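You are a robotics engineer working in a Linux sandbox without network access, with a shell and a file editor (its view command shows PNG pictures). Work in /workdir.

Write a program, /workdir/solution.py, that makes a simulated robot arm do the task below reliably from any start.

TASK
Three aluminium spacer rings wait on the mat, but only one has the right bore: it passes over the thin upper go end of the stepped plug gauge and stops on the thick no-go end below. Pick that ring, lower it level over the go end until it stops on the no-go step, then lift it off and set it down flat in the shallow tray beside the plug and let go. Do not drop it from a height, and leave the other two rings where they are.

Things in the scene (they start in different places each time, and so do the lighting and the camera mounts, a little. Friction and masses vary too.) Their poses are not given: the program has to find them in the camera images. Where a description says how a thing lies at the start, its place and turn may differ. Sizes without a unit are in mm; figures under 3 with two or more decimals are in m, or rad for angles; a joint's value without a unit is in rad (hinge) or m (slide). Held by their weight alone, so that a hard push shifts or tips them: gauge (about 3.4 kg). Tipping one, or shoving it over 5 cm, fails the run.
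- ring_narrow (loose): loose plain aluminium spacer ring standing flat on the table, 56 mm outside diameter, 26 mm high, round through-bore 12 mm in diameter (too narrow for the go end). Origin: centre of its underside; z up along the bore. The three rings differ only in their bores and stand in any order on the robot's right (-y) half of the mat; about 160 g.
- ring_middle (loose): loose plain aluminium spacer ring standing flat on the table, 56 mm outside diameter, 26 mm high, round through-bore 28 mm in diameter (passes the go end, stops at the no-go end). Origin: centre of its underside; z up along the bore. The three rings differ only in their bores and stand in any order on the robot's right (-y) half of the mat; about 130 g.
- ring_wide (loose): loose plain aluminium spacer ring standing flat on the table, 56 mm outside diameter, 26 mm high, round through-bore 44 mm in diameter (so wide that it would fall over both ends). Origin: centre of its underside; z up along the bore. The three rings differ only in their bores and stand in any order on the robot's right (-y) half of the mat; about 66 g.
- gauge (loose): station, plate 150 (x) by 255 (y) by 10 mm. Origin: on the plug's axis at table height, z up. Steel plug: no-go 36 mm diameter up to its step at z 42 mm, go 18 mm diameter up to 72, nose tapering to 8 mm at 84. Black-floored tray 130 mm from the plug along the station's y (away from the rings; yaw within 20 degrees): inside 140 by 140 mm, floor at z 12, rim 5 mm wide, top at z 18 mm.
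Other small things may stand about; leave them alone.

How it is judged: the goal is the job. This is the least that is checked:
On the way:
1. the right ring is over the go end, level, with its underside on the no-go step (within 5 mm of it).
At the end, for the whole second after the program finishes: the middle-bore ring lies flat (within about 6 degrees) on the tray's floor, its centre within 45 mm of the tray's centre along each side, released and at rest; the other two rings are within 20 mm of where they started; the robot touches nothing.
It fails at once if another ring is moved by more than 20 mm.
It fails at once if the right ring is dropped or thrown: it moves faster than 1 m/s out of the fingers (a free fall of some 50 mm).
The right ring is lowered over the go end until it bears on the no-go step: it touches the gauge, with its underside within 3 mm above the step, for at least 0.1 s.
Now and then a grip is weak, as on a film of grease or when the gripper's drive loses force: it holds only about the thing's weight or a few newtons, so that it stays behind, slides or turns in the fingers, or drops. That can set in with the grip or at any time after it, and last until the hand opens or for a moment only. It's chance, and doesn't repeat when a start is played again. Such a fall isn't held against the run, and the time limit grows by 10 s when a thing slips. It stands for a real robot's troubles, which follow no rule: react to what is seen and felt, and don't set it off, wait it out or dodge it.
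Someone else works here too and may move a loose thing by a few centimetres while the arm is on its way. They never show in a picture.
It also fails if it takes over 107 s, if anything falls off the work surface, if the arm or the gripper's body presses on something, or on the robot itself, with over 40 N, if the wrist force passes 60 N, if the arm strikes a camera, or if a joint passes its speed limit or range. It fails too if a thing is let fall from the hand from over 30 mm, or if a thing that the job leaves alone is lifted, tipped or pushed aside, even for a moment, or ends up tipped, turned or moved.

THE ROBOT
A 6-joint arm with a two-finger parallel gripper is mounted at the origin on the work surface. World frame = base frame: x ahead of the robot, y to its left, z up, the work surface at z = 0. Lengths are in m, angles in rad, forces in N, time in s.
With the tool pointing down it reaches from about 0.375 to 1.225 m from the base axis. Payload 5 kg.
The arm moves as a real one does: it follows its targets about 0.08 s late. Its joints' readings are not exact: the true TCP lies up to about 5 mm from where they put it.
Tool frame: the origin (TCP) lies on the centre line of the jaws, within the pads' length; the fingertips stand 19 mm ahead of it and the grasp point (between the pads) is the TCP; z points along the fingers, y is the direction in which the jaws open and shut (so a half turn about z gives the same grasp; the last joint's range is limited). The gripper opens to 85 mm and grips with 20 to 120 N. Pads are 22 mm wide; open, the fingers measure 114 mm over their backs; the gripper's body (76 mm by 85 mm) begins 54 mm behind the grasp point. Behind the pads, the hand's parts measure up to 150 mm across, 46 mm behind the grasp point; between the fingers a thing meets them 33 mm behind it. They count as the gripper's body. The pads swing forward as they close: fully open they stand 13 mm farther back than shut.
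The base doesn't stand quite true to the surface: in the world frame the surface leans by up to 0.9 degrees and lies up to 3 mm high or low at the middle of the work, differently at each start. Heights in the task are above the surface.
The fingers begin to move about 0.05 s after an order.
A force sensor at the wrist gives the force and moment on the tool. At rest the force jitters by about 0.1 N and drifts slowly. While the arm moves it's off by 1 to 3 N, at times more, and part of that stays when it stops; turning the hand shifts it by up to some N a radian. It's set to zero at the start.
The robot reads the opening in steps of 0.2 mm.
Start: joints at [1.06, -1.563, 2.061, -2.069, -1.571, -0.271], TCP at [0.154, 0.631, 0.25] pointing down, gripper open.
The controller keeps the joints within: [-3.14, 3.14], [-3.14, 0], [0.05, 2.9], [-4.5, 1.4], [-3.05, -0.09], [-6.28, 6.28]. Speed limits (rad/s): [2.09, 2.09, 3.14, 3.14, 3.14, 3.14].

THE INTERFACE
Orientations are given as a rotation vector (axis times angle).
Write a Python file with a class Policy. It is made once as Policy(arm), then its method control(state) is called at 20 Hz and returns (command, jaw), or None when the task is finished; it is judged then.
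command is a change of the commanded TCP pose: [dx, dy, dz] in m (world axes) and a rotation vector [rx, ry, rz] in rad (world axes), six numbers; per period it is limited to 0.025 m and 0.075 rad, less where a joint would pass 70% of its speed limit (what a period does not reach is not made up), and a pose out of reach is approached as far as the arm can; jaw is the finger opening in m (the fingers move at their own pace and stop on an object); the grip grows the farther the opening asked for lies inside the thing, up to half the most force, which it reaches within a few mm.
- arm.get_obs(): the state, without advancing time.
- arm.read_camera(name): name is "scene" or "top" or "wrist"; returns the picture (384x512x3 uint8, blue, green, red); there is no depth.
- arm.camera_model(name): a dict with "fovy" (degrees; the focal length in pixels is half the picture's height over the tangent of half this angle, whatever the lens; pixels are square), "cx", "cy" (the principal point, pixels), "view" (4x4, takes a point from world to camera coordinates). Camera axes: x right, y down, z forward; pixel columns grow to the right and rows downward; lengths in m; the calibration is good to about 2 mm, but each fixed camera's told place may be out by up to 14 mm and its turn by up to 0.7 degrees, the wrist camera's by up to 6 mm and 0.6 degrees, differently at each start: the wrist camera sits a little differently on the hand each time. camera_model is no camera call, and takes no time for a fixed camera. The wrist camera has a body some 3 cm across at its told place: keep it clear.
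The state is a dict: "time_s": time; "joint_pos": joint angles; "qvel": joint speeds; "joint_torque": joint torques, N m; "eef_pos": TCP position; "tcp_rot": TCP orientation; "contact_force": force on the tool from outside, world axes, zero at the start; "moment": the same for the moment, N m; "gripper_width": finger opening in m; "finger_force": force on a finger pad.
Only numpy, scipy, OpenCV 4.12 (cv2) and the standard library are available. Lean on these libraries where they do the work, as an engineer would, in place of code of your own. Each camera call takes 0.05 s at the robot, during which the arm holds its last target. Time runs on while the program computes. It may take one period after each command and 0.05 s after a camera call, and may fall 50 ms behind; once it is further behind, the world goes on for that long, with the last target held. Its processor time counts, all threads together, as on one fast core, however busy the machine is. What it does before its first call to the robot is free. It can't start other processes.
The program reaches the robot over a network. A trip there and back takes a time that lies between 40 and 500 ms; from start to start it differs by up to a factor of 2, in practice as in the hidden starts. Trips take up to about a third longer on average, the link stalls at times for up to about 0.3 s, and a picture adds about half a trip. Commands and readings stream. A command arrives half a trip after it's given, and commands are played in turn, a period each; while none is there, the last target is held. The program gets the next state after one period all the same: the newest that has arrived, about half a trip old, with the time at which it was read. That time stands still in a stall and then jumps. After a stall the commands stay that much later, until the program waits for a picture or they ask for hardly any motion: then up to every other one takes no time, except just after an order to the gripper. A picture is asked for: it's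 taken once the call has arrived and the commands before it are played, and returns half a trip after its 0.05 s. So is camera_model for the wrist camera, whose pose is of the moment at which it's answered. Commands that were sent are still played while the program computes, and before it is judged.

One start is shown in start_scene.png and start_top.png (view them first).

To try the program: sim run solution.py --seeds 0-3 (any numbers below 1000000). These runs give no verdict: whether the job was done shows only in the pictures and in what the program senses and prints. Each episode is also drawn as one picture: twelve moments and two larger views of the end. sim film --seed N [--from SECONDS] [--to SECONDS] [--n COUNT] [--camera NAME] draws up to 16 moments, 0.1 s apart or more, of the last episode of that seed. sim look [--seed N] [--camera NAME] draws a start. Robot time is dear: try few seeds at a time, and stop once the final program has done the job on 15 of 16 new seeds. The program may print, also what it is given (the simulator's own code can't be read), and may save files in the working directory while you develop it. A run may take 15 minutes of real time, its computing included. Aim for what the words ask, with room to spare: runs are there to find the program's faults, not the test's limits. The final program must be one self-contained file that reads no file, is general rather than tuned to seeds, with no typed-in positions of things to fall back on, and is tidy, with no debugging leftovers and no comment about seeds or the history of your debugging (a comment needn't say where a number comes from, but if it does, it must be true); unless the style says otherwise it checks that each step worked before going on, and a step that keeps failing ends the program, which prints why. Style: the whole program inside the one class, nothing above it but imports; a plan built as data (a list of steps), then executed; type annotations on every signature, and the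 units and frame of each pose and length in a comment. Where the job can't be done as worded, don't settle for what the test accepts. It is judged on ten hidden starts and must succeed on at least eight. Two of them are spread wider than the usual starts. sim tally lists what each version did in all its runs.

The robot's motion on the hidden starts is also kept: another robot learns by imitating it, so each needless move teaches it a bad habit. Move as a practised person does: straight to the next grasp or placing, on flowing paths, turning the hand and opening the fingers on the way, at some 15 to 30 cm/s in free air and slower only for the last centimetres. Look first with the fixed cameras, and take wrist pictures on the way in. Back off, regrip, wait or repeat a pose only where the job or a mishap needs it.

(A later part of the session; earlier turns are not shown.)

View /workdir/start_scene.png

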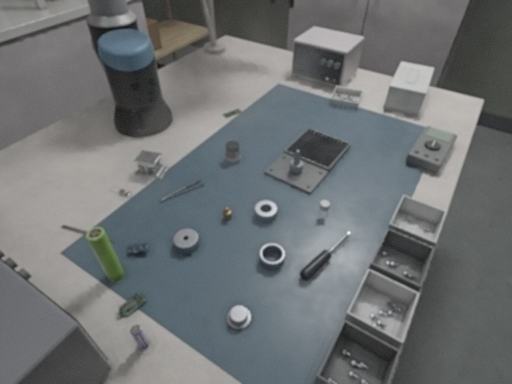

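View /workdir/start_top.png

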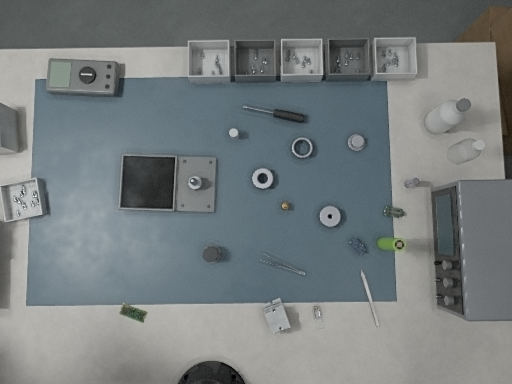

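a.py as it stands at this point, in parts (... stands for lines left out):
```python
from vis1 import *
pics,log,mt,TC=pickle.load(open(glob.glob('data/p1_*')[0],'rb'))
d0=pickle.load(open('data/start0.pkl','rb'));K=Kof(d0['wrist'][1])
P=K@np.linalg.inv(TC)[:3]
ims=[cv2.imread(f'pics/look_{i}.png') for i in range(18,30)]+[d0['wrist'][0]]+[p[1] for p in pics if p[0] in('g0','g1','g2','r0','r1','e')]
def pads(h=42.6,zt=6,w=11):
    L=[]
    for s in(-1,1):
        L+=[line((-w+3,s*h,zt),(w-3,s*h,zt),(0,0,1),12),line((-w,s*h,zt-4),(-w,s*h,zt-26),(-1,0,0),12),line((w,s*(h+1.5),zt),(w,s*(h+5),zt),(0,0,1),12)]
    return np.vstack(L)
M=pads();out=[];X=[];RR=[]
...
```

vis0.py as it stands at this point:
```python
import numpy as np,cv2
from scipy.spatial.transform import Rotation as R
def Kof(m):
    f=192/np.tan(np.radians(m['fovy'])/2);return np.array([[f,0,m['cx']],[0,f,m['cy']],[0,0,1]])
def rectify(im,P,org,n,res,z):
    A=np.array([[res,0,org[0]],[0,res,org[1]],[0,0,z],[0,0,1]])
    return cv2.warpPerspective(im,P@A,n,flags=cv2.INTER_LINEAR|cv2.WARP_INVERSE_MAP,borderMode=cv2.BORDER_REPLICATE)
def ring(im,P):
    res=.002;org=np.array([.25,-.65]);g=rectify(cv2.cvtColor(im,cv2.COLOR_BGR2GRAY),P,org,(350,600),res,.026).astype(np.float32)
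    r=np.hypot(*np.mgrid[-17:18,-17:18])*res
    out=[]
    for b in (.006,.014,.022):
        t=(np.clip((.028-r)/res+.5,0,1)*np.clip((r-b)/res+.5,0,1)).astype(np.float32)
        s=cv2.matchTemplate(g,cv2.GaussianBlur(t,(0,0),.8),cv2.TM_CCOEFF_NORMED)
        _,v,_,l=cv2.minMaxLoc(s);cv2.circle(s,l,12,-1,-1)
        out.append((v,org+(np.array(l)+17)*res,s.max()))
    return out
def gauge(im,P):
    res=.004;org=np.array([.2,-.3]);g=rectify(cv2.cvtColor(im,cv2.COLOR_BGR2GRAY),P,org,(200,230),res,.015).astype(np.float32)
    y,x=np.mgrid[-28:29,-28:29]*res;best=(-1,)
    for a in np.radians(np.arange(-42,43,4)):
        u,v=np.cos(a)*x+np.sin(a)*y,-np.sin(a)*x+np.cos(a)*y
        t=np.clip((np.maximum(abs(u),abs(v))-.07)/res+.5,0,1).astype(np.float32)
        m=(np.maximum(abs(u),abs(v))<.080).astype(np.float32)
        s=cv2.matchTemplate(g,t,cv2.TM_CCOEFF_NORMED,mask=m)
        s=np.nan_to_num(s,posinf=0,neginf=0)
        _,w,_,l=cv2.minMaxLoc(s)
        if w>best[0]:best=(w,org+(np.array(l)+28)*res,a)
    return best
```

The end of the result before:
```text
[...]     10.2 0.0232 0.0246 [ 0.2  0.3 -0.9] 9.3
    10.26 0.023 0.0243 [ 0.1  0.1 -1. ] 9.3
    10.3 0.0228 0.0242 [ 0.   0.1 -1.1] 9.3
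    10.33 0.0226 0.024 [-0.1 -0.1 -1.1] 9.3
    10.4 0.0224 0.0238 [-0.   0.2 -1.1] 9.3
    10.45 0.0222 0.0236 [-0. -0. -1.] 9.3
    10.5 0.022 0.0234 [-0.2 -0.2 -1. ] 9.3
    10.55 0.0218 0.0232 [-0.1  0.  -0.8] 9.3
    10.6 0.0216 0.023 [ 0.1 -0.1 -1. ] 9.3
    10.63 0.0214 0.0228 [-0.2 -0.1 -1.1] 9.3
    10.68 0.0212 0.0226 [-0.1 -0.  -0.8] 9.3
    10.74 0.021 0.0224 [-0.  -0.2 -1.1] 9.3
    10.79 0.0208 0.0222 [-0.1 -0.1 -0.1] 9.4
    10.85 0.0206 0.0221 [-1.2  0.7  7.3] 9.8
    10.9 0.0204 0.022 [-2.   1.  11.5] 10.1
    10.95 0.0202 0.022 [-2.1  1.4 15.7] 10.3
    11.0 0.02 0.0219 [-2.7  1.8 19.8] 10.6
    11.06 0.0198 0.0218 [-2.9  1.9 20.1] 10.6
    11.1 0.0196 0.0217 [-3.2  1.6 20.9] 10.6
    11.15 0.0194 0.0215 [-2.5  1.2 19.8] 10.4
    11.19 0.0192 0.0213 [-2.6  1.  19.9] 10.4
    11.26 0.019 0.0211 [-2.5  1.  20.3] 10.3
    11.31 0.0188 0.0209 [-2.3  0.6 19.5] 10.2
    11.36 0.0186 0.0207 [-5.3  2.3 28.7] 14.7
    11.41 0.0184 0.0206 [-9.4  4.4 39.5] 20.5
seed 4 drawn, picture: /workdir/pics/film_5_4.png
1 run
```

```bash
cd /workdir; cat > solution.py <<'E'
from typing import Any, Iterator, Optional, Sequence

import cv2
import numpy as np
from scipy.spatial.transform import Rotation


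class Policy:
    """Try the middle-bore ring on the plug gauge, then lay it in the tray.

    Lengths are in m, angles in rad, forces in N and times in s. A pose is a 4x4 matrix in the
    world frame unless its comment names another. A camera is a 3x4 matrix from world to pixels.
    A step is a generator of commanded TCP poses, one a period; it raises RuntimeError on failure.
    """

    PERIOD = 0.05  # s
    MAX_FAILURES = 4  # of any one step

    # Ring frame (m): origin at the centre of the underside, z along the bore.
    RING_RADIUS, BORE_RADIUS, RING_HEIGHT = 0.028, 0.014, 0.026
    # Gauge frame (m): origin on the plug's axis at table height, y towards the tray, z up.
    NO_GO_RADIUS, STEP_Z, TIP_Z = 0.018, 0.042, 0.084
    PLATE_HALF, PLATE_END, PLATE_Z = 0.075, -0.050, 0.010
    TRAY_Y, TRAY_HALF, FLOOR_Z, RIM_Z = 0.130, 0.070, 0.012, 0.018
    # Tool frame (m): outline of the fully open pads as the wrist camera sees them.
    PAD_Y, PAD_HALF, PAD_TIP = 0.0426, 0.0104, 0.003

    # Finger openings (m).
    JAW_OPEN, JAW_AROUND, JAW_FIRM, JAW_EMPTY = 0.085, 0.070, 0.046, 0.050
    # Heights (m).
    GRASP_HEIGHT = 0.022  # TCP above the ring's underside
    LOOK_HEIGHT = 0.095  # TCP above the ring's underside for the picture before the grasp
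    CARRY_HEIGHT = 0.108  # ring's underside above the table
    MIN_REACH = 0.42  # m from the base axis, kept on the way
    # Speeds (m/s, rad/s) and acceleration (m/s^2).
    FAST, NEAR, CREEP, TURN_RATE, ACCELERATION = 0.28, 0.09, 0.003, 1.2, 0.6
    # Forces (N) above the reading at rest.
    TOUCH_FORCE, BUMP_FORCE = 4.0, 15.0
    # Weights of blue, green and red that set metal off from the mat, and the mat from the pads.
    METAL, BLUE = (-0.5, 0.0, 1.5), (1.0, 0.0, 0.0)

    def __init__(self, arm: Any) -> None:
        self.arm = arm
        self.ring_model, self.gauge_model, self.pad_model = self.build_models()
        self.state = arm.get_obs()
        self.target = self.tool()  # commanded TCP pose
        self.jaw = self.JAW_OPEN  # commanded opening, m
        self.rest_force = np.zeros(3)  # wrist force with nothing touched, N, world axes
        self.lens = np.eye(3)  # wrist camera's intrinsics, pixels
        self.eye = np.eye(4)  # wrist camera's pose, tool frame
        self.ring = np.eye(4)  # ring's pose when last on its own
        self.held = np.eye(4)  # held ring's pose, tool frame
        self.gauge = np.eye(4)  # gauge's pose
        self.grasp_yaw = 0.0  # heading of the tool's x axis for the grasp, rad, world frame
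        self.facts: set[str] = set()
        # Name, action, and the facts any of which makes the step needless.
        self.plan = [
            ("survey the bench", self.survey, {"surveyed"}),
            ("reach for the ring", self.reach, {"sighted", "held", "released"}),
            ("grasp the ring", self.grasp, {"held", "released"}),
            ("carry it to the station", self.carry, {"aligned", "released"}),
            ("seat it on the no-go step", self.seat, {"gauged"}),
            ("set it down in the tray", self.set_down, {"released"}),
            ("withdraw and check", self.withdraw, {"done"}),
        ]
        self.program = self.execute()

    def control(self, state: dict) -> Optional[tuple[np.ndarray, float]]:
        """Give the change to the next commanded pose (m, rad, world axes) and the opening (m)."""
        self.state = state
        goal = next(self.program, None)
        if goal is None:
            return None
        command = np.r_[goal[:3, 3] - self.target[:3, 3], self.turn_between(self.target, goal)]
        self.target = goal
        return command, self.jaw

    def execute(self) -> Iterator[np.ndarray]:
        """Run the first step still needed, until the job is done or a step keeps failing."""
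        failures = {name: 0 for name, _, _ in self.plan}
        while "done" not in self.facts:
            name, action, _ = next(step for step in self.plan if not step[2] & self.facts)
            try:
                yield from action()
            except RuntimeError as reason:
                failures[name] += 1
                print(f"{self.state['time_s']:.1f} s: could not {name}: {reason}")
                if failures[name] >= self.MAX_FAILURES:
                    print(f"Giving up: '{name}' failed {failures[name]} times.")
                    return
                self.facts -= {"sighted", "aligned", "released"}
        print(f"{self.state['time_s']:.1f} s: the ring is gauged and lies in the tray.")

    # Steps

    def survey(self) -> Iterator[np.ndarray]:
        """Find the ring, the gauge and room for the fingers with the top camera."""
        yield self.target
        image = self.arm.read_camera("top")
        top, wrist = self.arm.camera_model("top"), self.arm.camera_model("wrist")
        camera = self.intrinsics(top) @ top["view"][:3]
        self.lens, self.eye = self.intrinsics(wrist), np.linalg.inv(wrist["view"] @ self.tool())

        # The rings stand within the arm's reach on its right; m, world frame.
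        places = self.grid(0.003, (0.2, 0.95), (-0.6, 0.15))
        ring, support = self.locate(image, camera, self.ring_model, np.eye(4), places,
                                    np.zeros((1, 3)), (0.005, 0.005, 0.001, 1e-4, 1e-4, 1e-4), blur=1.0)
        if not self.is_ring(support):
            raise RuntimeError("the top camera shows no ring with the middle bore")
        self.ring = ring
        if not any(self.find_gauge_near_tray(image, camera, tray) for tray in self.dark_patches(image, camera)):
            raise RuntimeError("the top camera shows no gauge")
        self.grasp_yaw = self.choose_yaw(self.clutter(image, camera), self.facing_yaw())
        self.facts.add("surveyed")

    def reach(self) -> Iterator[np.ndarray]:
        """Bring the open hand over the ring, and find it exactly: it may have been moved."""
        # The hand stops 12 mm to one side, so that the fingers hide less of the ring's surroundings.
        goal = self.hand_down(self.ring[:3, 3], self.grasp_yaw) @ self.pose((-0.012, 0, -self.LOOK_HEIGHT))
        if self.distance_to_plug(goal) < 0.12:
            goal[2, 3] = max(goal[2, 3], self.gauge[2, 3] + self.TIP_Z + 0.035)
        self.jaw = self.JAW_AROUND if "calibrated" in self.facts else self.JAW_OPEN
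        yield from self.travel(goal, max(goal[2, 3], (self.target[2, 3] + goal[2, 3]) / 2))
        image = yield from self.look()
        if "calibrated" not in self.facts:
            self.calibrate(image)
        if not self.find_loose_ring(image, 0.09):
            yield from self.glide([goal[:3, 3] + (0, 0, 0.15)], goal)
            image = yield from self.look()
            if not self.find_loose_ring(image, 0.25):
                raise RuntimeError("the ring is not in sight, or stands on its side")
        if self.ring_in_tray() and "gauged" in self.facts:
            self.facts.add("done")
        elif np.linalg.norm(self.ring[:3, 3] - self.target[:3, 3]) > 0.15:
            raise RuntimeError("the ring is not below the hand")
        else:
            if self.ring_on_step():
                self.facts.add("gauged")
            self.grasp_yaw = self.choose_yaw(self.obstacles(image), self.grasp_yaw)
            self.facts.add("sighted")

    def grasp(self) -> Iterator[np.ndarray]:
        """Come down along the ring's axis and close on its outside."""
        self.facts.discard("sighted")
        goal = self.ring @ self.hand_down((0, 0, self.GRASP_HEIGHT), self.grasp_yaw)
        above = goal[:3, 3] + self.ring[:3, 2] * (self.target[2, 3] - goal[2, 3] - 0.008)
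        self.jaw = self.JAW_AROUND
        yield from self.glide([above, goal[:3, 3]], goal, bend=0.025, straight_in=0.04, slow_in=0.02)
        self.jaw = self.JAW_FIRM
        yield from self.hold(3)
        for _ in range(24):
            if self.state["gripper_width"] < self.JAW_EMPTY:
                break
            if self.gripping() and self.state["gripper_width"] < 2 * self.RING_RADIUS + 0.003:
                self.held = np.linalg.inv(goal) @ self.ring
                self.facts.add("held")
                return
            yield self.target
        raise RuntimeError(f"the fingers closed to {1000 * self.state['gripper_width']:.0f} mm")

    def carry(self) -> Iterator[np.ndarray]:
        """Carry the ring to just short of its next place; measure it and the gauge in one picture."""
        place = self.on_gauge(self.TRAY_Y if "gauged" in self.facts else 0.0, self.CARRY_HEIGHT)
        yaw = self.facing_yaw() + np.clip(self.wrap(self.yaw(self.target) - self.facing_yaw()), -0.4, 0.4)
        goal = self.hand_down(place, yaw) @ self.pose((-0.022, 0, -self.held[2, 3]))
        self.jaw = self.JAW_FIRM
        yield from self.travel(goal, goal[2, 3])
        image = yield from self.look()
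        yield from self.check_grip()
        if not self.find_gauge(image, self.wrist_camera(), self.gauge, 0.064, 0.24):
            raise RuntimeError("the wrist camera does not show the gauge")
        if self.find_held_ring(image):
            self.facts.add("aligned")
        else:
            yield from self.lay_aside()
            raise RuntimeError("the ring has turned or slid too far in the fingers")

    def seat(self) -> Iterator[np.ndarray]:
        """Lower the ring level over the go end until the step is felt to bear it."""
        goal = self.hand_for_ring(self.on_gauge(0.0, self.STEP_Z))
        above = goal[:3, 3] + (0, 0, self.CARRY_HEIGHT - self.STEP_Z - 0.003)
        self.ease_grip()
        yield from self.glide([above, goal[:3, 3] + (0, 0, 0.0025)], goal, bend=0.017, slow_in=0.045)
        felt = yield from self.touch_down(goal[2, 3] - 0.004)
        if not felt:
            yield from self.let_go()
            raise RuntimeError("the step was not felt; the ring may have slid in the fingers")
        self.gauge[2, 3] += self.state["eef_pos"][2] - goal[2, 3]
        self.facts.add("gauged")

    def set_down(self) -> Iterator[np.ndarray]:
        """Lift the ring off the plug, lower it until the tray's floor is felt, and let go."""
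        goal = self.hand_for_ring(self.on_gauge(self.TRAY_Y, self.FLOOR_Z))
        height = goal[2, 3] + self.CARRY_HEIGHT - self.FLOOR_Z
        yield from self.travel(self.pose((0, 0, 0.003)) @ goal, height, slow_in=0.015)
        yield from self.touch_down(goal[2, 3] - 0.0045)
        yield from self.let_go()
        self.facts.add("released")

    def withdraw(self) -> Iterator[np.ndarray]:
        """Rise clear of the ring and see that it lies flat in the tray."""
        yield from self.glide([self.target[:3, 3] + (0, 0, 0.08)], self.target)
        image = yield from self.look()
        if not (self.find_loose_ring(image, 0.09) and self.ring_in_tray()):
            raise RuntimeError("the ring is not seen lying flat in the tray")
        self.facts.add("done")

    # Gripping and touching

    def gripping(self) -> bool:
        """Tell whether something is felt between the fingers."""
        return self.state["finger_force"] > 0.1 and self.state["gripper_width"] > self.JAW_EMPTY

    def check_grip(self) -> Iterator[np.ndarray]:
        """If the held ring is no longer felt, squeeze; fail if the fingers then close on nothing."""
        if "held" not in self.facts or self.gripping():
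            return
        below = self.tool()[:3, 3]  # m, world frame
        self.jaw = self.JAW_FIRM
        for _ in range(20):
            if self.state["gripper_width"] < self.JAW_EMPTY:
                self.facts.discard("held")
                self.ring = self.pose((below[0], below[1], self.gauge[2, 3]))
                self.grasp_yaw = self.yaw(self.target)
                raise RuntimeError("the ring slipped out of the fingers")
            if self.state["finger_force"] > 5.0:
                break
            yield self.target
        raise RuntimeError("the grip went slack")

    def ease_grip(self) -> None:
        """Grip with about 22 N, so that the ring slides before a contact can overload the wrist."""
        give = 3.1e-5 * self.state["finger_force"]  # m that the fingers yield under their force
        self.jaw = self.state["gripper_width"] + give - 0.0011

    def touch_down(self, lowest: float) -> Iterator[np.ndarray]:
        """Creep down to a TCP height of `lowest` (m, world) at most; return whether the ring bears."""
        bearing = settled = 0
        while bearing < 3 and settled < 12:
            yield from self.check_grip()
            goal = self.target.copy()
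            if self.state["contact_force"][2] - self.rest_force[2] > self.TOUCH_FORCE:
                bearing += 1
            else:
                bearing = 0
                settled += goal[2, 3] <= lowest
                # Readings come late: staying within 1.2 mm of the last one bounds the force.
                floor = max(lowest, min(goal[2, 3], self.state["eef_pos"][2] - 0.0012))
                goal[2, 3] = max(goal[2, 3] - self.CREEP * self.PERIOD, floor)
            yield goal
        return bearing > 0

    def let_go(self) -> Iterator[np.ndarray]:
        """Open the fingers and see that they have left the ring."""
        self.ring = self.pose((self.target @ self.held)[:3, 3])
        self.grasp_yaw = self.yaw(self.target)
        self.jaw = self.JAW_AROUND
        self.facts.discard("held")
        for _ in range(30):
            yield self.target
            if self.state["gripper_width"] > 2 * self.RING_RADIUS + 0.003:
                return
        raise RuntimeError("the fingers do not open")

    def lay_aside(self) -> Iterator[np.ndarray]:
        """Put a badly held ring down in the tray by feel, so that it can be grasped afresh."""
        hanging = 0.045  # m, the most that the ring can hang below the TCP
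        goal = self.hand_down(self.on_gauge(self.TRAY_Y, self.FLOOR_Z + hanging), self.yaw(self.target))
        yield from self.travel(goal, self.target[2, 3] + 0.02)
        yield from self.touch_down(goal[2, 3] - hanging + self.GRASP_HEIGHT - 0.003)
        yield from self.let_go()

    # Motion

    def hold(self, periods: int) -> Iterator[np.ndarray]:
        """Keep the commanded pose."""
        for _ in range(periods):
            yield self.target

    def travel(self, goal: np.ndarray, height: float, slow_in: float = 0.0) -> Iterator[np.ndarray]:
        """Go up, across at TCP `height` (m, world) and down to `goal`, clear of the plug and the base."""
        start, end = self.target[:3, 3], goal[:3, 3]
        rise, fall = np.r_[start[:2], max(start[2], height)], np.r_[end[:2], height]
        points, bends = [rise, fall, end], [0.05, 0.06]
        if self.distance_to_plug(self.target) < 0.09:
            bends[0] = 0.018
        line = np.linspace(rise, fall, 21)[1:-1]
        reach = np.hypot(line[:, 0], line[:, 1])
        shortfall = min(self.MIN_REACH, np.hypot(*start[:2]), np.hypot(*end[:2])) - reach.min()
        if shortfall > 0.005:
            nearest = line[reach.argmin()]
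            points.insert(1, np.r_[nearest[:2] * (1 + 2 * shortfall / reach.min()), nearest[2]])
            bends.insert(1, 1.0)
        yield from self.glide(points, goal, bends, straight_out=rise[2] - start[2] - bends[0], slow_in=slow_in)

    def glide(self, points: Sequence[np.ndarray], facing: np.ndarray, bend: Any = 0.0,
              straight_out: float = 0.0, straight_in: float = 0.0, slow_in: float = 0.0) -> Iterator[np.ndarray]:
        """Move the TCP along `points` (m, world), turning on the way to the orientation of `facing`.

        Corners are rounded from `bend` (m) before them. The hand does not turn in the first
        `straight_out` and the last `straight_in` m, and goes slowly in the last `slow_in` m.
        """
        start = self.target
        path, along = self.round_corners([start[:3, 3], *points], bend)
        length, turn = along[-1], self.turn_between(start, facing)
        first = np.clip(straight_out, 0.0, length / 2)
        share = np.clip((along - first) / max(length - straight_in - first, length / 4), 0.0, 1.0)
        share = share ** 2 * (3 - 2 * share)

        step = along[1]
        curvature = np.linalg.norm(np.gradient(np.gradient(path, axis=0), axis=0), axis=1) / step ** 2
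        speed = np.where(along > length - slow_in, self.NEAR, self.FAST)
        speed = np.minimum(speed, np.sqrt(2 * self.ACCELERATION / (curvature + 1e-6)))
        speed = np.minimum(speed, self.TURN_RATE * step / (np.linalg.norm(turn) * np.gradient(share) + 1e-9))
        speed[[0, -1]] = 0.0
        speed = np.sqrt((speed ** 2 + 2 * self.ACCELERATION * np.abs(along[:, None] - along)).min(axis=1))
        clock = np.r_[0.0, np.cumsum(2 * step / (speed[1:] + speed[:-1]))]
        progress = np.interp(np.arange(0.0, clock[-1] + self.PERIOD, self.PERIOD), clock, along)
        progress = np.convolve(np.pad(progress, (1, 2), mode="edge"), np.ones(3) / 3, mode="valid")

        free = False  # a force left over from the last contact is no bump
        for done in progress:
            push = np.linalg.norm(self.state["contact_force"] - self.rest_force)
            free = free or push < self.BUMP_FORCE / 2
            if free and push > self.BUMP_FORCE:
                yield from self.back_off()
                raise RuntimeError(f"the hand bumped into something with {push:.0f} N")
            yield from self.check_grip()
            goal = self.pose([np.interp(done, along, axis) for axis in path.T], np.interp(done, along, share) * turn)
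            goal[:3, :3] = goal[:3, :3] @ start[:3, :3]
            yield goal

    def back_off(self) -> Iterator[np.ndarray]:
        """Take the load off at once: return to 5 mm above where the arm was last read to be."""
        start = self.target
        for place in np.linspace(start[:3, 3], self.state["eef_pos"] + (0, 0, 0.005), 5)[1:]:
            yield self.pose(place - start[:3, 3]) @ start

    @staticmethod
    def round_corners(points: Sequence[np.ndarray], bend: Any) -> tuple[np.ndarray, np.ndarray]:
        """Give evenly spaced points of a polyline with rounded corners, and their distance along it (m)."""
        corners = [(points[0], 0.0)]
        for point, cut in zip(points[1:], [*np.broadcast_to(bend, len(points) - 2), 0.0]):
            if np.linalg.norm(point - corners[-1][0]) < 0.001 and len(corners) > 1:
                corners.pop()
            if cut == 0.0 or np.linalg.norm(point - corners[-1][0]) >= 0.001:
                corners.append((point, cut))
        u = np.linspace(0.0, 1.0, 60)[:, None]
        pieces = [corners[0][0]]
        for (before, cut_before), (corner, cut), (after, cut_after) in zip(corners, corners[1:], corners[2:]):
            a, b = (corner + (other - corner) * cut / max(np.linalg.norm(other - corner), cut + other_cut)
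                    for other, other_cut in ((before, cut_before), (after, cut_after)))
            pieces.append((1 - u) ** 2 * a + 2 * u * (1 - u) * corner + u ** 2 * b)
        path = np.vstack([*pieces, corners[-1][0]])
        distance = np.r_[0.0, np.cumsum(np.linalg.norm(np.diff(path, axis=0), axis=1) + 1e-8)]
        along = np.linspace(0.0, distance[-1], 300)
        return np.column_stack([np.interp(along, distance, axis) for axis in path.T]), along

    # Geometry

    @staticmethod
    def pose(place: Sequence[float], turn: Sequence[float] = (0.0, 0.0, 0.0)) -> np.ndarray:
        """Make a pose from a position (m) and a rotation vector (rad), both in the same frame."""
        matrix = np.eye(4)
        matrix[:3, :3], matrix[:3, 3] = cv2.Rodrigues(np.array(turn, dtype=float))[0], place
        return matrix

    @staticmethod
    def turn_between(start: np.ndarray, end: np.ndarray) -> np.ndarray:
        """Give the rotation vector (rad, world axes) from one pose to another."""
        return Rotation.from_matrix(end[:3, :3] @ start[:3, :3].T).as_rotvec()

    @staticmethod
    def yaw(pose: np.ndarray) -> float:
        """Give the heading of a pose's x axis (rad, world frame)."""
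        return float(np.arctan2(pose[1, 0], pose[0, 0]))

    @staticmethod
    def wrap(angle: Any) -> Any:
        """Bring angles (rad) within half a turn of zero."""
        return (angle + np.pi) % (2 * np.pi) - np.pi

    @staticmethod
    def grid(step: float, *ranges: tuple[float, float]) -> np.ndarray:
        """List the points of a grid over ranges of x, y and z, in their unit; an omitted axis is 0."""
        axes = [np.arange(low, high + step / 2, step) for low, high in ranges]
        return np.stack(np.meshgrid(*axes, *[[0.0]] * (3 - len(axes))), axis=-1).reshape(-1, 3)

    def tool(self) -> np.ndarray:
        """Give the TCP's pose as last read."""
        return self.pose(self.state["eef_pos"], self.state["tcp_rot"])

    def hand_down(self, place: Sequence[float], yaw: float) -> np.ndarray:
        """Give the TCP pose that points down at `place` (m) with its x axis heading `yaw` (rad)."""
        return self.pose(place, (0, 0, yaw)) @ self.pose((0, 0, 0), (np.pi, 0, 0))

    def hand_for_ring(self, place: np.ndarray) -> np.ndarray:
        """Give the TCP pose, turned least, that holds the ring level with its origin at `place` (m, world)."""
        level = self.pose(place, (0, 0, self.yaw(self.target @ self.held)))
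        return level @ np.linalg.inv(self.held)

    def on_gauge(self, y: float, z: float) -> np.ndarray:
        """Give the point at (0, y, z) of the gauge frame (m) in the world frame."""
        return (self.gauge @ (0.0, y, z, 1.0))[:3]

    def facing_yaw(self) -> float:
        """Give the tool heading (rad, world) that puts the wrist camera on the tray's side of the plug."""
        return self.yaw(self.gauge) + np.pi / 2

    def distance_to_plug(self, pose: np.ndarray) -> float:
        """Give a pose's distance (m) from the plug's axis."""
        return float(np.linalg.norm(pose[:2, 3] - self.gauge[:2, 3]))

    def ring_on_step(self) -> bool:
        """Tell whether the ring was last seen resting level on the no-go step."""
        x, y, z = np.linalg.solve(self.gauge, self.ring[:, 3])[:3]
        return np.hypot(x, y) < 0.009 and abs(z - self.STEP_Z) < 0.007 and self.ring[2, 2] > np.cos(0.09)

    def ring_in_tray(self) -> bool:
        """Tell whether the ring was last seen lying flat on the tray's floor, clear of the rim."""
        x, y, z = np.linalg.solve(self.gauge, self.ring[:, 3])[:3]
        inside = max(abs(x), abs(y - self.TRAY_Y)) < self.TRAY_HALF - self.RING_RADIUS - 0.004
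        return inside and abs(z - self.FLOOR_Z) < 0.008 and self.ring[2, 2] > np.cos(0.09)

    def choose_yaw(self, obstacles: np.ndarray, preferred: float) -> float:
        """Give the heading (rad, world) near `preferred` that keeps the fingers off `obstacles` (xy, m, world)."""
        yaws = preferred + np.radians(np.arange(-90, 91, 5))
        x, y = (obstacles - self.ring[:2, 3]).T
        cos, sin = np.cos(yaws)[:, None], np.sin(yaws)[:, None]
        # A finger covers 14 mm to either side of the tool's y axis, out to 50 mm from the TCP.
        gaps = np.hypot(np.maximum(abs(cos * x + sin * y) - 0.014, 0), np.maximum(abs(cos * y - sin * x) - 0.050, 0))
        crowding = (1 - gaps.min(axis=1, initial=0.022) / 0.022) ** 2
        cost = 6 * crowding + 0.3 * (gaps < 0.002).sum(axis=1) ** 0.5 + 0.5 * abs(yaws - preferred)
        return float(yaws[np.argmin(cost + 0.2 * abs(self.wrap(yaws - self.facing_yaw())))])

    # Finding things

    def look(self) -> Iterator[np.ndarray]:
        """Let the arm come to rest and return a wrist picture."""
        yield from self.hold(2)
        image = self.arm.read_camera("wrist")
        self.state = self.arm.get_obs()
        for _ in range(10):
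            if np.linalg.norm(self.state["eef_pos"] - self.target[:3, 3]) < 0.001:
                break
            yield self.target
        else:
            self.target = self.tool()
        self.rest_force = self.state["contact_force"]
        return image

    def wrist_camera(self) -> np.ndarray:
        """Give the wrist camera at the TCP's present pose."""
        return self.lens @ np.linalg.inv(self.tool() @ self.eye)[:3]

    def calibrate(self, image: np.ndarray) -> None:
        """Correct the wrist camera's place on the hand by where it sees the open pads."""
        span = (-0.009, 0.009)  # m, tool frame
        pads, support = self.locate(image, self.lens @ np.linalg.inv(self.eye)[:3], self.pad_model, np.eye(4),
                                    self.grid(0.001, span, span, span), np.zeros((1, 3)),
                                    (0.003, 0.003, 0.003, 1e-5, 1e-5, 1e-5), blur=1.2, weights=self.BLUE, swell=0.01)
        if support.mean() > 0.6:
            self.eye[:3, 3] -= pads[:3, 3]
            self.facts.add("calibrated")

    def find_gauge(self, image: np.ndarray, camera: np.ndarray, guess: np.ndarray, span: float, swing: float) -> bool:
        """Update the gauge's pose if it is seen within `span` (m) and `swing` (rad) of `guess`."""
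        level = self.pose(guess[:3, 3], (0, 0, self.yaw(guess)))
        gauge, support = self.locate(image, camera, self.gauge_model, level, self.grid(0.004, *[(-span, span)] * 2),
                                     self.grid(0.04, (0, 0), (0, 0), (-swing, swing)),
                                     (0.01, 0.01, 0.005, 0.004, 0.004, 0.05), blur=2.0)
        edges_seen = (support.reshape(-1, 16).mean(axis=1) > 0.4).sum()
        if edges_seen >= 6:
            self.gauge = gauge
        return edges_seen >= 6

    def find_gauge_near_tray(self, image: np.ndarray, camera: np.ndarray, tray: np.ndarray) -> bool:
        """Update the gauge's pose if its tray is seen at about `tray` (xy, m, world)."""
        return any(self.find_gauge(image, camera, self.pose((*tray, 0), (0, 0, yaw)) @ self.pose((0, -self.TRAY_Y, 0)),
                                   0.036, 0.16) for yaw in (0.0, -0.3, 0.3, -0.6, 0.6))

    def dark_patches(self, image: np.ndarray, camera: np.ndarray) -> Iterator[np.ndarray]:
        """List the tray-sized patches that are darkest against their surroundings (xy, m, world)."""
        corner, cell = np.array([0.2, -0.3]), 0.005  # m, world frame
        grey = self.flatten(image, camera, corner, cell, 200, self.FLOOR_Z).mean(axis=2)
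        darkness = cv2.blur(grey, (40, 40)) / (cv2.blur(grey, (22, 22)) + 10)
        for _ in range(4):
            peak = cv2.minMaxLoc(darkness)[3]
            yield corner + cell * np.array(peak)
            cv2.circle(darkness, peak, 16, 0.0, -1)

    def find_loose_ring(self, image: np.ndarray, span: float) -> bool:
        """Update the ring's pose if it is seen within `span` (m) of the hand, flat or leaning."""
        camera = self.wrist_camera()
        if "calibrated" in self.facts and self.distance_to_plug(self.target) < 0.06 + self.TRAY_Y:
            self.find_gauge(image, camera, self.gauge, 0.04, 0.12)
        guess = self.pose((*self.target[:2, 3], self.gauge[2, 3]))
        flat = self.grid(0.003, (-span, span), (-span, span))
        step = self.on_gauge(0.0, self.STEP_Z) - guess[:3, 3] + self.grid(0.002, *[(-0.008, 0.008)] * 3)
        places = np.vstack([flat, flat + (0, 0, self.FLOOR_Z), step])
        if (ring := self.fit_ring(image, camera, guess, places, np.zeros((1, 3)))) is None and span < 0.1:
            ring = self.fit_ring(image, camera, guess, flat + (0, 0, self.FLOOR_Z),
                                 self.grid(0.2, (-0.4, 0.4), (-0.4, 0.4)))
        if ring is not None:
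            self.ring = ring
        return ring is not None

    def find_held_ring(self, image: np.ndarray) -> bool:
        """Update the ring's pose in the hand if it is seen there, held well enough to be worked with."""
        tool = self.tool()
        guess = tool @ self.pose((0, 0, self.GRASP_HEIGHT), (np.pi, 0, 0))
        slides = self.grid(0.0015, (-0.012, 0.012), (-0.003, 0.003), (-0.009, 0.018)) @ tool[:3, :3].T
        turns = np.arange(-0.6, 0.61, 0.15)[:, None] * tool[:3, 1]
        ring = self.fit_ring(image, self.wrist_camera(), guess, slides, turns)
        if ring is None:
            return False
        self.held = np.linalg.inv(tool) @ ring
        return ring[2, 2] > np.cos(0.35) and -0.006 < self.held[2, 3] - self.GRASP_HEIGHT < 0.010

    def fit_ring(self, image: np.ndarray, camera: np.ndarray, guess: np.ndarray, shifts: np.ndarray,
                 turns: np.ndarray) -> Optional[np.ndarray]:
        """Give the pose of the middle-bore ring, if seen; a tilt too small to measure is taken as none."""
        ring, support = self.locate(image, camera, self.ring_model, guess, shifts, turns,
                                    (0.01, 0.01, 0.01, 0.15, 0.15, 1e-4), blur=2.0)
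        if not self.is_ring(support):
            return None
        face = (ring @ (0, 0, self.RING_HEIGHT, 1))[:3]
        if ring[2, 2] < np.cos(0.09):
            return self.pose(ring[:3, 3], Rotation.align_vectors([ring[:3, 2]], [[0, 0, 1]])[0].as_rotvec())
        return self.refine(self.shade(image, self.METAL), camera, self.ring_model,
                           self.pose(face - (0, 0, self.RING_HEIGHT)), (0.01, 0.01, 0.01, 1e-5, 1e-5, 1e-5), 1.0)[0]

    @staticmethod
    def is_ring(support: np.ndarray) -> bool:
        """Tell whether both the rim and the bore of the ring model were found in the picture."""
        return support.reshape(2, -1).mean(axis=1).min() > 0.4 and support.mean() > 0.55

    def obstacles(self, image: np.ndarray) -> np.ndarray:
        """List points near the ring that the fingers must miss (xy, m, world), from a wrist picture."""
        x, y, z = np.linalg.solve(self.gauge, self.ring[:, 3])[:3]
        if z > 0.005 and abs(x) < self.PLATE_HALF and self.PLATE_END < y < self.TRAY_Y + self.PLATE_HALF:
            if self.ring_on_step():
                return np.zeros((0, 2))
            plug = self.grid(0.004, *[(-self.NO_GO_RADIUS, self.NO_GO_RADIUS)] * 2)
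            rim = self.gauge_model[self.gauge_model[:, 2] > self.FLOOR_Z, :3]
            return np.vstack([plug, rim]) @ self.gauge[:2, :3].T + self.gauge[:2, 3]
        points = self.clutter(image, self.wrist_camera())
        # Leave out what is really the hand: follow each point's ray to the plane of the fingertips.
        seen = np.c_[points, np.full(len(points), self.ring[2, 3] + self.RING_HEIGHT), np.ones(len(points))]
        rays = np.linalg.solve(self.tool(), seen.T).T[:, :3] - self.eye[:3, 3]
        x, y, _ = (self.eye[:3, 3] + rays * (0.012 - self.eye[2, 3]) / rays[:, 2:]).T
        return points[(x > 0.020) | ((x > -0.030) & (abs(y) < self.state["gripper_width"] / 2 - 0.004))]

    def clutter(self, image: np.ndarray, camera: np.ndarray) -> np.ndarray:
        """List points around the ring (xy, m, world) whose colour is not that of the mat."""
        cell, cells = 0.002, 91  # m, count
        corner = self.ring[:2, 3] - cell * (cells // 2)
        patch = self.flatten(cv2.GaussianBlur(image, (0, 0), 0.8), camera, corner, cell, cells,
                             self.ring[2, 3] + self.RING_HEIGHT)
        tint = patch / (patch.sum(axis=2, keepdims=True) + 1)
        mat = np.median(tint, axis=(0, 1))
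        odd = np.linalg.norm(tint - mat, axis=2) > max(0.6 * np.linalg.norm(mat - 1 / 3), 0.015)
        odd = cv2.morphologyEx(odd.astype(np.uint8), cv2.MORPH_OPEN, np.ones((3, 3), np.uint8))
        points = corner + cell * np.argwhere(odd)[:, ::-1]
        # The ring's own wall shows between its top face and its underside, as seen from the camera.
        eye = -np.linalg.solve(camera[:, :3], camera[:, 3]) - self.ring[:3, 3]
        wall = np.linspace(0, 1, 4)[:, None] * eye[:2] * self.RING_HEIGHT / eye[2] + self.ring[:2, 3]
        return points[np.linalg.norm(points[:, None] - wall, axis=2).min(axis=1) > self.RING_RADIUS + 0.005]

    # Fitting edge models to pictures

    def build_models(self) -> tuple[np.ndarray, np.ndarray, np.ndarray]:
        """Give the edges of the ring, the gauge and the pads, each in its own frame.

        A row holds a point (m), the edge's direction and the direction of its brighter side.
        """
        angle = np.linspace(0, 2 * np.pi, 40, endpoint=False)
        out = np.c_[np.cos(angle), np.sin(angle), 0 * angle]
        ring = [np.c_[radius * out + (0, 0, self.RING_HEIGHT), np.cross((0, 0, 1), out), side * out]
                for radius, side in ((self.RING_RADIUS, -1), (self.BORE_RADIUS, 1))]

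        half, end, top = self.PLATE_HALF, self.PLATE_END, self.PLATE_Z
        gauge, pads = [self.edge((-half, end, top), (half, end, top), (0, 1, 0))], []
        for side in (-1, 1):
            gauge.append(self.edge((side * half, end, top), (side * half, -end, top), (-side, 0, 0)))
            for size, outwards in ((self.TRAY_HALF, side), (half, -side)):
                x, y, z = side * size, self.TRAY_Y, self.RIM_Z
                gauge.append(self.edge((x, y - size, z), (x, y + size, z), (outwards, 0, 0)))
                gauge.append(self.edge((-size, y + x, z), (size, y + x, z), (0, outwards, 0)))
            x, y, z = self.PAD_HALF, side * self.PAD_Y, self.PAD_TIP
            pads.append(self.edge((0.002 - x, y, z), (x - 0.002, y, z), (0, 0, 1)))
            pads.append(self.edge((-x, y, z - 0.002), (-x, y, z - 0.018), (-1, 0, 0)))
            pads.append(self.edge((x, y + side * 0.001, z), (x, y + side * 0.005, z), (0, 0, 1)))
        return np.vstack(ring), np.vstack(gauge), np.vstack(pads)

    @staticmethod
    def edge(start: Sequence[float], end: Sequence[float], brighter: Sequence[float]) -> np.ndarray:
        """Give 16 model rows along a straight edge (m, model frame)."""
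        direction = np.subtract(end, start) / np.linalg.norm(np.subtract(end, start))
        return np.c_[np.linspace(start, end, 18)[1:-1], np.tile([*direction, *brighter], (16, 1))]

    @staticmethod
    def intrinsics(model: dict) -> np.ndarray:
        """Give a camera's intrinsic matrix (pixels)."""
        focal = 192 / np.tan(np.radians(model["fovy"]) / 2)
        return np.array([[focal, 0, model["cx"]], [0, focal, model["cy"]], [0, 0, 1]])

    @staticmethod
    def flatten(image: np.ndarray, camera: np.ndarray, corner: np.ndarray, cell: float, cells: int,
                height: float) -> np.ndarray:
        """Map a picture onto a level square at `height`, from `corner` on, `cell` a pixel (m, world)."""
        plane = np.array([[cell, 0, corner[0]], [0, cell, corner[1]], [0, 0, height], [0, 0, 1]])
        return cv2.warpPerspective(image, camera @ plane, (cells, cells), flags=cv2.INTER_LINEAR | cv2.WARP_INVERSE_MAP,
                                   borderMode=cv2.BORDER_REPLICATE).astype(np.float32)

    @staticmethod
    def shade(image: np.ndarray, weights: Sequence[float]) -> np.ndarray:
        """Mix a picture's colours into one lightly smoothed channel."""
        return cv2.GaussianBlur(cv2.transform(image.astype(np.float32), np.array([weights])), (0, 0), 0.8)

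    @staticmethod
    def project(camera: np.ndarray, points: np.ndarray) -> np.ndarray:
        """Give the pixels of points (m, in the frame that the camera matrix takes)."""
        rays = points @ camera[:, :3].T + camera[:, 3]
        return rays[:, :2] / rays[:, 2:]

    def outline(self, camera: np.ndarray, model: np.ndarray) -> tuple[np.ndarray, np.ndarray]:
        """Give the pixels of a model's edge points and the edge normals, towards the brighter side."""
        pixels = self.project(camera, model[:, :3])
        along, brighter = (self.project(camera, model[:, :3] + 1e-4 * model[:, k:k + 3]) - pixels for k in (3, 6))
        normals = along[:, ::-1] * (-1, 1) / np.linalg.norm(along, axis=1, keepdims=True)
        return pixels, normals * np.sign((normals * brighter).sum(axis=1, keepdims=True))

    def locate(self, image: np.ndarray, camera: np.ndarray, model: np.ndarray, guess: np.ndarray, shifts: np.ndarray,
               turns: np.ndarray, spread: Sequence[float], blur: float, weights: Sequence[float] = METAL,
               swell: float = 1.0) -> tuple[np.ndarray, np.ndarray]:
        """Try `guess` at all `shifts` (m) and `turns` (rad), in the camera matrix's frame; refine the best."""
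        grey = self.shade(image, weights)
        soft = cv2.GaussianBlur(grey, (0, 0), blur)
        slope = np.dstack([cv2.Sobel(soft, cv2.CV_32F, *order, scale=1 / 8) for order in ((1, 0), (0, 1))])
        slope /= cv2.magnitude(slope[..., 0], slope[..., 1])[..., None] + 4 / blur
        offsets = (shifts @ camera[:, :3].T).astype(np.float32)
        sparse, best, start = model[::2], -np.inf, guess
        for turn in turns:
            turned = self.pose(guess[:3, 3], turn) @ self.pose(-guess[:3, 3]) @ guess
            normals = self.outline(camera @ self.pose(shifts.mean(axis=0)) @ turned, sparse)[1].astype(np.float32)
            rays = (camera @ turned @ np.c_[sparse[:, :3], np.ones(len(sparse))].T).astype(np.float32)
            scores = []
            for batch in np.array_split(offsets, len(offsets) // 4000 + 1):
                u, v, depth = (batch[:, k, None] + rays[k] for k in range(3))
                found = cv2.remap(slope, u / depth, v / depth, cv2.INTER_NEAREST)
                scores.append(found.reshape(len(batch), -1) @ normals.ravel())
            scores = np.concatenate(scores)
            if scores.max() > best:
                best, start = scores.max(), self.pose(shifts[scores.argmax()]) @ turned
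        return self.refine(grey, camera, model, start, spread, swell, 1.5 + 1.5 * blur)

    def refine(self, grey: np.ndarray, camera: np.ndarray, model: np.ndarray, start: np.ndarray,
               spread: Sequence[float], swell: float, reach: float = 2.5) -> tuple[np.ndarray, np.ndarray]:
        """Fit a pose to the edges within `reach` pixels; give it and which model points lie on an edge.

        `spread` is how far the pose may stray from `start` (m and rad, model frame), and `swell`
        how far the lighting may shift all edges towards their darker side (pixels).
        """
        scale, change = np.r_[spread, swell], np.zeros(7)
        for width in (reach, reach, 2.5, 2.5):
            pixels, normals = self.outline(camera @ start @ self.pose(change[:3], change[3:6]), model)
            across = np.arange(-width - 0.5, width + 0.51, 0.25)
            probes = (pixels[:, None] + across[:, None] * normals[:, None]).astype(np.float32)
            profile = cv2.remap(grey, probes, None, cv2.INTER_CUBIC, borderMode=cv2.BORDER_REPLICATE)
            rise = profile[:, 4:] - profile[:, :-4]
            peak = rise.argmax(axis=1)
            found = (rise.max(axis=1) > 4) & (peak > 0) & (peak < rise.shape[1] - 1)
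            found &= ((pixels > 3) & (pixels < np.array(grey.shape[::-1]) - 4)).all(axis=1)
            edges = pixels + across[peak + 2, None] * normals
            fit = least_squares(self.misfit, change / scale, loss="cauchy", max_nfev=5,
                                args=(scale, camera @ start, model[found, :3], edges[found], normals[found]))
            change = fit.x * scale
        on_edge = found.copy()
        on_edge[found] = abs(fit.fun[:found.sum()]) < 2
        return start @ self.pose(change[:3], change[3:6]), on_edge

    def misfit(self, unknowns: np.ndarray, scale: np.ndarray, camera: np.ndarray, points: np.ndarray,
               edges: np.ndarray, normals: np.ndarray) -> np.ndarray:
        """Give the model points' distances from their edges (half pixels), then the unknowns' own cost."""
        change = unknowns * scale
        pixels = self.project(camera @ self.pose(change[:3], change[3:6]), points)
        # Many small copies keep the unknowns' cost quadratic under the robust loss.
        return np.r_[2 * (((pixels - edges) * normals).sum(axis=1) - change[6]), np.tile(unknowns / 5, 25)]
E
sed -i 's/^from scipy.spatial.transform import Rotation/from scipy.optimize import least_squares\nfrom scipy.spatial.transform import Rotation/' solution.py
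cat > off.py <<'E'
import numpy as np,cv2,pickle,glob,time
from solution import Policy
np.set_printoptions(precision=2,suppress=True,linewidth=170)
d0=pickle.load(open('data/start0.pkl','rb'))
class Arm:
    def __init__(s,im=None,m=None):s.im=im;s.m=m or d0['top'][1]
    def get_obs(s):return d0['obs']
    def read_camera(s,n):return s.im
    def camera_model(s,n):return s.m if n=='top' else d0['wrist'][1]
class Dbg(Policy):
    verbose=True
    def locate(s,image,camera,model,*a,**k):
        t=time.process_time();T,sup=super().locate(image,camera,model,*a,**k)
        name='ring' if model is s.ring_model else 'gauge' if model is s.gauge_model else 'pads'
        if s.verbose:print('   ',name,T[:3,3]*1e3,'tilt',np.degrees(T[:2,2]),'yaw',round(np.degrees(s.yaw(T)),1),sup.reshape(2,-1).mean(1) if name=='ring' else sup.reshape(-1,16).sum(1),f'{time.process_time()-t:.3f}s')
        return T,sup
def fresh(im=None,m=None):
    p=Dbg(Arm(im,m));w=d0['wrist'][1];p.lens=p.intrinsics(w);p.eye=np.linalg.inv(w['view']@p.tool());return p
E
cat > a.py <<'E'
from off import *
for f in ['start_top.png']+[f'pics/look_{i}.png' for i in [1,2,3]+list(range(6,18))]:
    p=fresh(cv2.imread(f));print(f)
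    try:list(p.survey());print('    yaw',np.degrees(p.grasp_yaw).round())
    except RuntimeError as e:print(e)
X=[]
for im in [cv2.imread(f'pics/look_{i}.png') for i in range(18,30)]+[d0['wrist'][0]]+[q[1] for f in sorted(glob.glob('data/p[12]_*')) for q in pickle.load(open(f,'rb'))[0] if q[0] in('g0','g1','g2','r0','r1','e')]:
    p=fresh();e=p.eye.copy();p.calibrate(im);X.append((e-p.eye)[:3,3]*1e3)
print(np.mean(X[:14],0),np.std(X[:14],0))
E
python3 a.py
```

```text
start_top.png
    ring [ 566.85 -119.6    -0.2 ] tilt [ 0. -0.] yaw -0.0 [1. 1.] 0.304s
    gauge [556.79  59.8    6.73] tilt [-0.05 -0.23] yaw -2.8 [16 16 16 16 16 16 16 16 16 16 16] 0.083s
    yaw 87.0
pics/look_1.png
    ring [ 533.93 -170.83   -0.43] tilt [ 0. -0.] yaw -0.0 [1. 1.] 0.251s
    gauge [591.12 243.15  -6.84] tilt [ 0.23 -0.12] yaw 17.8 [16 16 16 16 16 15 16 16 16 16 16] 0.096s
    yaw 108.0
pics/look_2.png
    ring [ 550.78 -125.98   -0.35] tilt [ 0. -0.] yaw -0.0 [1. 1.] 0.239s
    gauge [516.06 180.12   5.41] tilt [-0.17 -0.52] yaw -18.6 [16 16 16 16 15 16 16 16 16 16  8] 0.098s
    yaw 71.0
pics/look_3.png
    ring [ 700.18 -180.97   -0.31] tilt [ 0. -0.] yaw -0.0 [1. 1.] 0.292s
    gauge [413.8  530.95   0.39] tilt [-0.03  0.  ] yaw -2.3 [16  0  0  0  0  0  8  0  0  0  0] 0.085s
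    gauge [413.41 531.21   0.23] tilt [-0.03  0.  ] yaw -2.5 [16  0  0  0  0  0  8  0  0  0  0] 0.065s
    gauge [511.7  491.53  -1.04] tilt [0.   0.02] yaw 11.1 [ 9  1  2  4  0  0 11  0  0  0  0] 0.067s
    gauge [412.61 516.1    0.61] tilt [-0.01  0.  ] yaw -19.5 [2 1 0 2 0 1 4 4 0 0 0] 0.063s
    gauge [569.04 509.35  -2.92] tilt [0.01 0.03] yaw 27.8 [4 4 2 1 1 3 5 0 0 0 0] 0.081s
    gauge [588.79   9.7   -6.2 ] tilt [-0.02 -0.05] yaw 0.8 [16 16 16 16 16 16 16 16 16 16 16] 0.076s
    yaw 91.0
pics/look_6.png
    ring [474.39 -32.83  -0.37] tilt [0. 0.] yaw -0.0 [1. 1.] 0.211s
    gauge [386.91 538.31   0.27] tilt [0.01 0.  ] yaw -2.5 [16  0  0  0  0  0  6  0  0  0  0] 0.107s
    gauge [386.94 538.58   0.1 ] tilt [-0.01  0.  ] yaw -2.7 [16  0  0  0  0  0  7  0  0  0  0] 0.076s
    gauge [495.05 489.43  -2.56] tilt [0.01 0.08] yaw 9.5 [10  1  0  3  1  7 10  0  0  0  0] 0.077s
    gauge [385.55 540.22   0.99] tilt [ 0.01 -0.01] yaw -43.2 [1 2 0 3 0 1 0 2 0 1 0] 0.075s
    gauge [545.39 504.43  -1.83] tilt [-0.    0.02] yaw 19.6 [7 3 1 3 0 3 0 0 0 0 0] 0.080s
    gauge [384.87 539.84   0.02] tilt [ 0.02 -0.  ] yaw -2.3 [16  0  0  0  0  0  6  0  0  0  0] 0.071s
    gauge [318.9  542.42  -0.05] tilt [-0.02  0.  ] yaw -3.0 [16  0  0  0  0  0  2  0  0  0  0] 0.064s
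    gauge [386.22 538.6    0.55] tilt [0.03 0.  ] yaw -2.2 [16  0  0  0  0  0  7  0  0  0  0] 0.072s
    gauge [264.36 551.1   -0.67] tilt [-0.  0.] yaw -23.3 [1 0 0 0 0 0 1 0 0 0 0] 0.060s
    gauge [372.09 514.72   0.11] tilt [0.   0.01] yaw 29.7 [1 0 1 3 0 0 3 0 0 0 0] 0.066s
    gauge [528.24  76.21 -22.47] tilt [0.05 0.04] yaw -19.0 [16 16 16 16 16 16 16 16 16 16 16] 0.066s
    yaw 71.0
pics/look_7.png
    ring [ 554.38 -308.82   -0.38] tilt [ 0. -0.] yaw 0.0 [1. 1.] 0.245s
    gauge [563.99  86.77   6.74] tilt [-0.   -0.49] yaw -9.2 [16 16 16 16 16 16 16 16 16 16 16] 0.086s
    yaw 81.0
pics/look_8.png
    ring [ 553.62 -166.41   -0.24] tilt [ 0. -0.] yaw -0.0 [1. 1.] 0.285s
    gauge [590.7   20.22   3.89] tilt [-0.07 -0.19] yaw -6.7 [16 16 16 16 16 15 16 16 16 16 16] 0.099s
    yaw 83.0
pics/look_9.png
    ring [ 578.69 -300.86   -0.26] tilt [ 0. -0.] yaw 0.0 [1. 1.] 0.273s
    gauge [388.32 544.45   0.16] tilt [0. 0.] yaw -3.1 [16  0  0  0  0  0  5  0  0  0  0] 0.107s
    gauge [387.81 545.05   0.09] tilt [0. 0.] yaw -3.1 [16  0  0  0  0  0  5  0  0  0  0] 0.094s
    gauge [494.57 492.44  -1.42] tilt [ 0.04 -0.01] yaw 9.5 [ 6  1  0  6  0 10 12  0  0  0  0] 0.091s
    gauge [386.35 535.61   2.21] tilt [-0.  0.] yaw -23.9 [1 1 0 1 0 1 3 1 0 0 0] 0.088s
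    gauge [546.37 528.49  -1.47] tilt [0.01 0.01] yaw 28.6 [7 3 1 1 1 0 3 0 0 0 0] 0.097s
    gauge [561.43 166.28  -0.57] tilt [ 0.03 -0.  ] yaw -13.7 [16 16 16 16 16 16 16 16 16 16 16] 0.088s
    yaw 76.0
pics/look_10.png
    ring [ 504.18 -178.15   -0.24] tilt [ 0. -0.] yaw 0.0 [1. 1.] 0.289s
    gauge [405.23 200.88  13.93] tilt [ 0.06 -0.63] yaw 9.0 [16 16 16 16 16 16 16 16 16 16 16] 0.090s
    yaw 94.0
pics/look_11.png
    ring [ 627.08 -121.45   -0.39] tilt [ 0. -0.] yaw -0.0 [1. 1.] 0.284s
    gauge [600.27   8.71 -11.56] tilt [ 0.17 -0.13] yaw 11.3 [16 16 16 16 16 16 16 16 16 16 16] 0.108s
    yaw 101.0
pics/look_12.png
    ring [584.44 -22.07  -0.34] tilt [0. 0.] yaw 0.0 [1. 1.] 0.269s
    gauge [649.34 126.22   0.53] tilt [-0.15 -0.31] yaw -16.8 [16 16 16 16 14 15 16 16 16 16 16] 0.094s
    yaw 73.0
pics/look_13.png
    ring [ 460.96 -319.61   -0.36] tilt [ 0. -0.] yaw -0.0 [1. 1.] 0.245s
    gauge [393.02 530.28   0.39] tilt [0.03 0.  ] yaw -0.4 [16  0  0  0  0  0  5  0  0  0  0] 0.079s
    gauge [391.01 530.6    0.28] tilt [-0.02  0.  ] yaw -1.0 [16  0  0  0  0  0  5  0  0  0  0] 0.075s
    gauge [492.66 481.24  -1.94] tilt [0.   0.04] yaw 21.1 [4 0 1 3 0 3 7 0 0 0 0] 0.080s
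    gauge [372.61 528.55   0.26] tilt [-0. -0.] yaw -38.4 [1 2 0 4 0 2 2 1 0 1 0] 0.081s
    gauge [497.22 487.41  -2.83] tilt [0.   0.07] yaw 10.5 [11  0  0 10  0  3 16  0  0  0  0] 0.079s
    gauge [548.54  98.71 -20.41] tilt [0.09 0.03] yaw -19.3 [16 16 16 16 16 16 16 16 16 14 14] 0.070s
    yaw 71.0
pics/look_14.png
    ring [449.67 -44.09  -0.28] tilt [0. 0.] yaw -0.0 [1. 1.] 0.266s
    gauge [593.03  58.22   7.16] tilt [-0.05 -0.38] yaw -14.6 [16 15 16 16 16 16 16 16 16 16 16] 0.087s
    yaw 75.0
pics/look_15.png
    ring [ 623.24 -292.26   -0.31] tilt [ 0. -0.] yaw 0.0 [1. 1.] 0.262s
    gauge [442.79 548.12   0.71] tilt [-0.02  0.  ] yaw -0.8 [12  0  0  0  0  0  3  0  0  0  0] 0.086s
    gauge [397.14 548.26   0.36] tilt [-0.03  0.  ] yaw -0.4 [16  0  0  0  0  0  4  0  0  0  0] 0.078s
    gauge [496.11 505.63  -0.18] tilt [0.03 0.01] yaw 12.2 [ 0  0  0  2  0  9 14  0  0  0  0] 0.078s
    gauge [325.97 503.88  -0.11] tilt [ 0.   -0.02] yaw -43.7 [1 3 0 2 0 1 0 4 0 2 0] 0.077s
    gauge [490.57 503.96  -1.3 ] tilt [-0.02  0.04] yaw 23.3 [5 2 0 1 0 3 5 0 0 0 0] 0.078s
    gauge [662.78 242.48  -2.68] tilt [-0.07 -0.25] yaw -10.0 [16 16 16 16 16 16 16 16 16 16 16] 0.078s
    yaw 100.0
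pics/look_16.png
    ring [571.6  -24.08  -0.24] tilt [0. 0.] yaw -0.0 [1. 1.] 0.243s
    gauge [597.14 238.63   9.57] tilt [-0.18 -0.25] yaw 12.3 [16 16 16 16 16 16 16 16 16 16 16] 0.095s
    yaw 102.0
pics/look_17.png
    ring [ 555.51 -337.27   -0.38] tilt [ 0. -0.] yaw 0.0 [1. 1.] 0.281s
    gauge [402.91 539.86   0.35] tilt [0.01 0.  ] yaw -1.8 [16  0  0  0  0  0  7  0  0  0  0] 0.075s
    gauge [402.51 540.07   0.18] tilt [-0.01  0.  ] yaw -2.0 [16  0  0  0  0  0  7  0  0  0  0] 0.066s
    gauge [516.35 492.91  -4.07] tilt [0.   0.06] yaw 8.8 [10  0  1 10  0  6 12  0  0  0  0] 0.068s
    gauge [405.43 536.45  -0.43] tilt [-0.01  0.01] yaw -36.1 [1 0 0 2 0 2 3 1 0 1 0] 0.066s
    gauge [500.57 502.97   0.38] tilt [ 0.   -0.02] yaw 26.6 [4 1 1 2 0 2 5 0 0 0 0] 0.077s
    gauge [390.99 540.72  -0.04] tilt [ 0.02 -0.  ] yaw -1.7 [16  0  0  0  0  0  0  0  0  0  0] 0.062s
    gauge [334.84 542.73  -0.  ] tilt [-0.02  0.  ] yaw -2.2 [16  0  0  0  0  0  2  0  0  0  0] 0.071s
    gauge [402.77 545.49   1.67] tilt [0.03 0.01] yaw 5.5 [ 4  1  0  0  0  0 12  0  0  0  0] 0.077s
    gauge [245.84 539.88   2.14] tilt [-0.    0.01] yaw -44.8 [0 0 0 1 0 0 2 1 0 0 0] 0.071s
    gauge [395.67 522.59   0.16] tilt [0.01 0.01] yaw 28.5 [2 1 1 2 0 0 4 0 0 0 0] 0.079s
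    gauge [649.39  90.69 -10.4 ] tilt [ 0.01 -0.05] yaw -20.3 [16 16 16 16 16 16 16 16 16 16 16] 0.075s
    yaw 70.0
    pads [ 0.71 -0.63  5.88] tilt [-0. -0.] yaw -0.0 [16 16 16 16  0 16] 0.076s
    pads [3.92 0.81 3.38] tilt [-0. -0.] yaw -0.0 [16 16 16 16 15  0] 0.088s
    pads [-0.52  1.09 -3.13] tilt [-0. -0.] yaw -0.0 [16 16 16 16  0 14] 0.081s
    pads [-0.49 -2.38 -0.94] tilt [-0. -0.] yaw -0.0 [16 16 16 15  0 16] 0.087s
    pads [-1.56 -2.77 -0.7 ] tilt [-0. -0.] yaw -0.0 [16 16 16 16 16 16] 0.099s
    pads [-0.59  1.84 -0.22] tilt [-0. -0.] yaw -0.0 [16 16 16 16  3  0] 0.098s
    pads [-3.85 -4.53  3.68] tilt [-0. -0.] yaw -0.0 [16 16 16 16  0 16] 0.097s
    pads [-4.75  0.97  2.09] tilt [-0.  0.] yaw -0.0 [16 16 16 16 10  8] 0.098s
    pads [ 1.45 -1.03 -2.61] tilt [-0.  0.] yaw 0.0 [16 16 16 16  1 12] 0.092s
    pads [-0.22  2.46 -1.69] tilt [-0. -0.] yaw -0.0 [16 16  3 16 16 14] 0.093s
    pads [-3.37  0.83  0.44] tilt [-0. -0.] yaw -0.0 [16 16 16 16  0 16] 0.087s
    pads [ 0.28 -5.94 -2.45] tilt [-0.  0.] yaw 0.0 [16 16 16 16  0 16] 0.092s
    pads [-2.24 -4.74  0.07] tilt [-0. -0.] yaw -0.0 [16 16  0 16 12 16] 0.090s
    pads [-4.96  0.51  2.38] tilt [-0.  0.] yaw 0.0 [16 16 16 16 16  0] 0.093s
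    pads [-5.08  0.31  2.37] tilt [-0.  0.] yaw 0.0 [16 16 16 16 16 16] 0.090s
    pads [-4.67  0.28  1.76] tilt [-0.  0.] yaw 0.0 [14 16 16 16 16  0] 0.092s
    pads [-4.92  0.45  2.22] tilt [-0.  0.] yaw 0.0 [16 16 16 16 16  7] 0.088s
    pads [-4.96  0.46  2.22] tilt [-0.  0.] yaw 0.0 [16 16 16 16 16  5] 0.073s
    pads [-5.12  0.36  1.65] tilt [-0. -0.] yaw -0.0 [ 0  6  0 16 15 16] 0.078s
    pads [-0.85 -0.18  0.06] tilt [-0.  0.] yaw 0.0 [14 16 16 16  0  6] 0.079s
[-1.16 -0.97  0.44] [2.41 2.58 2.59]
```

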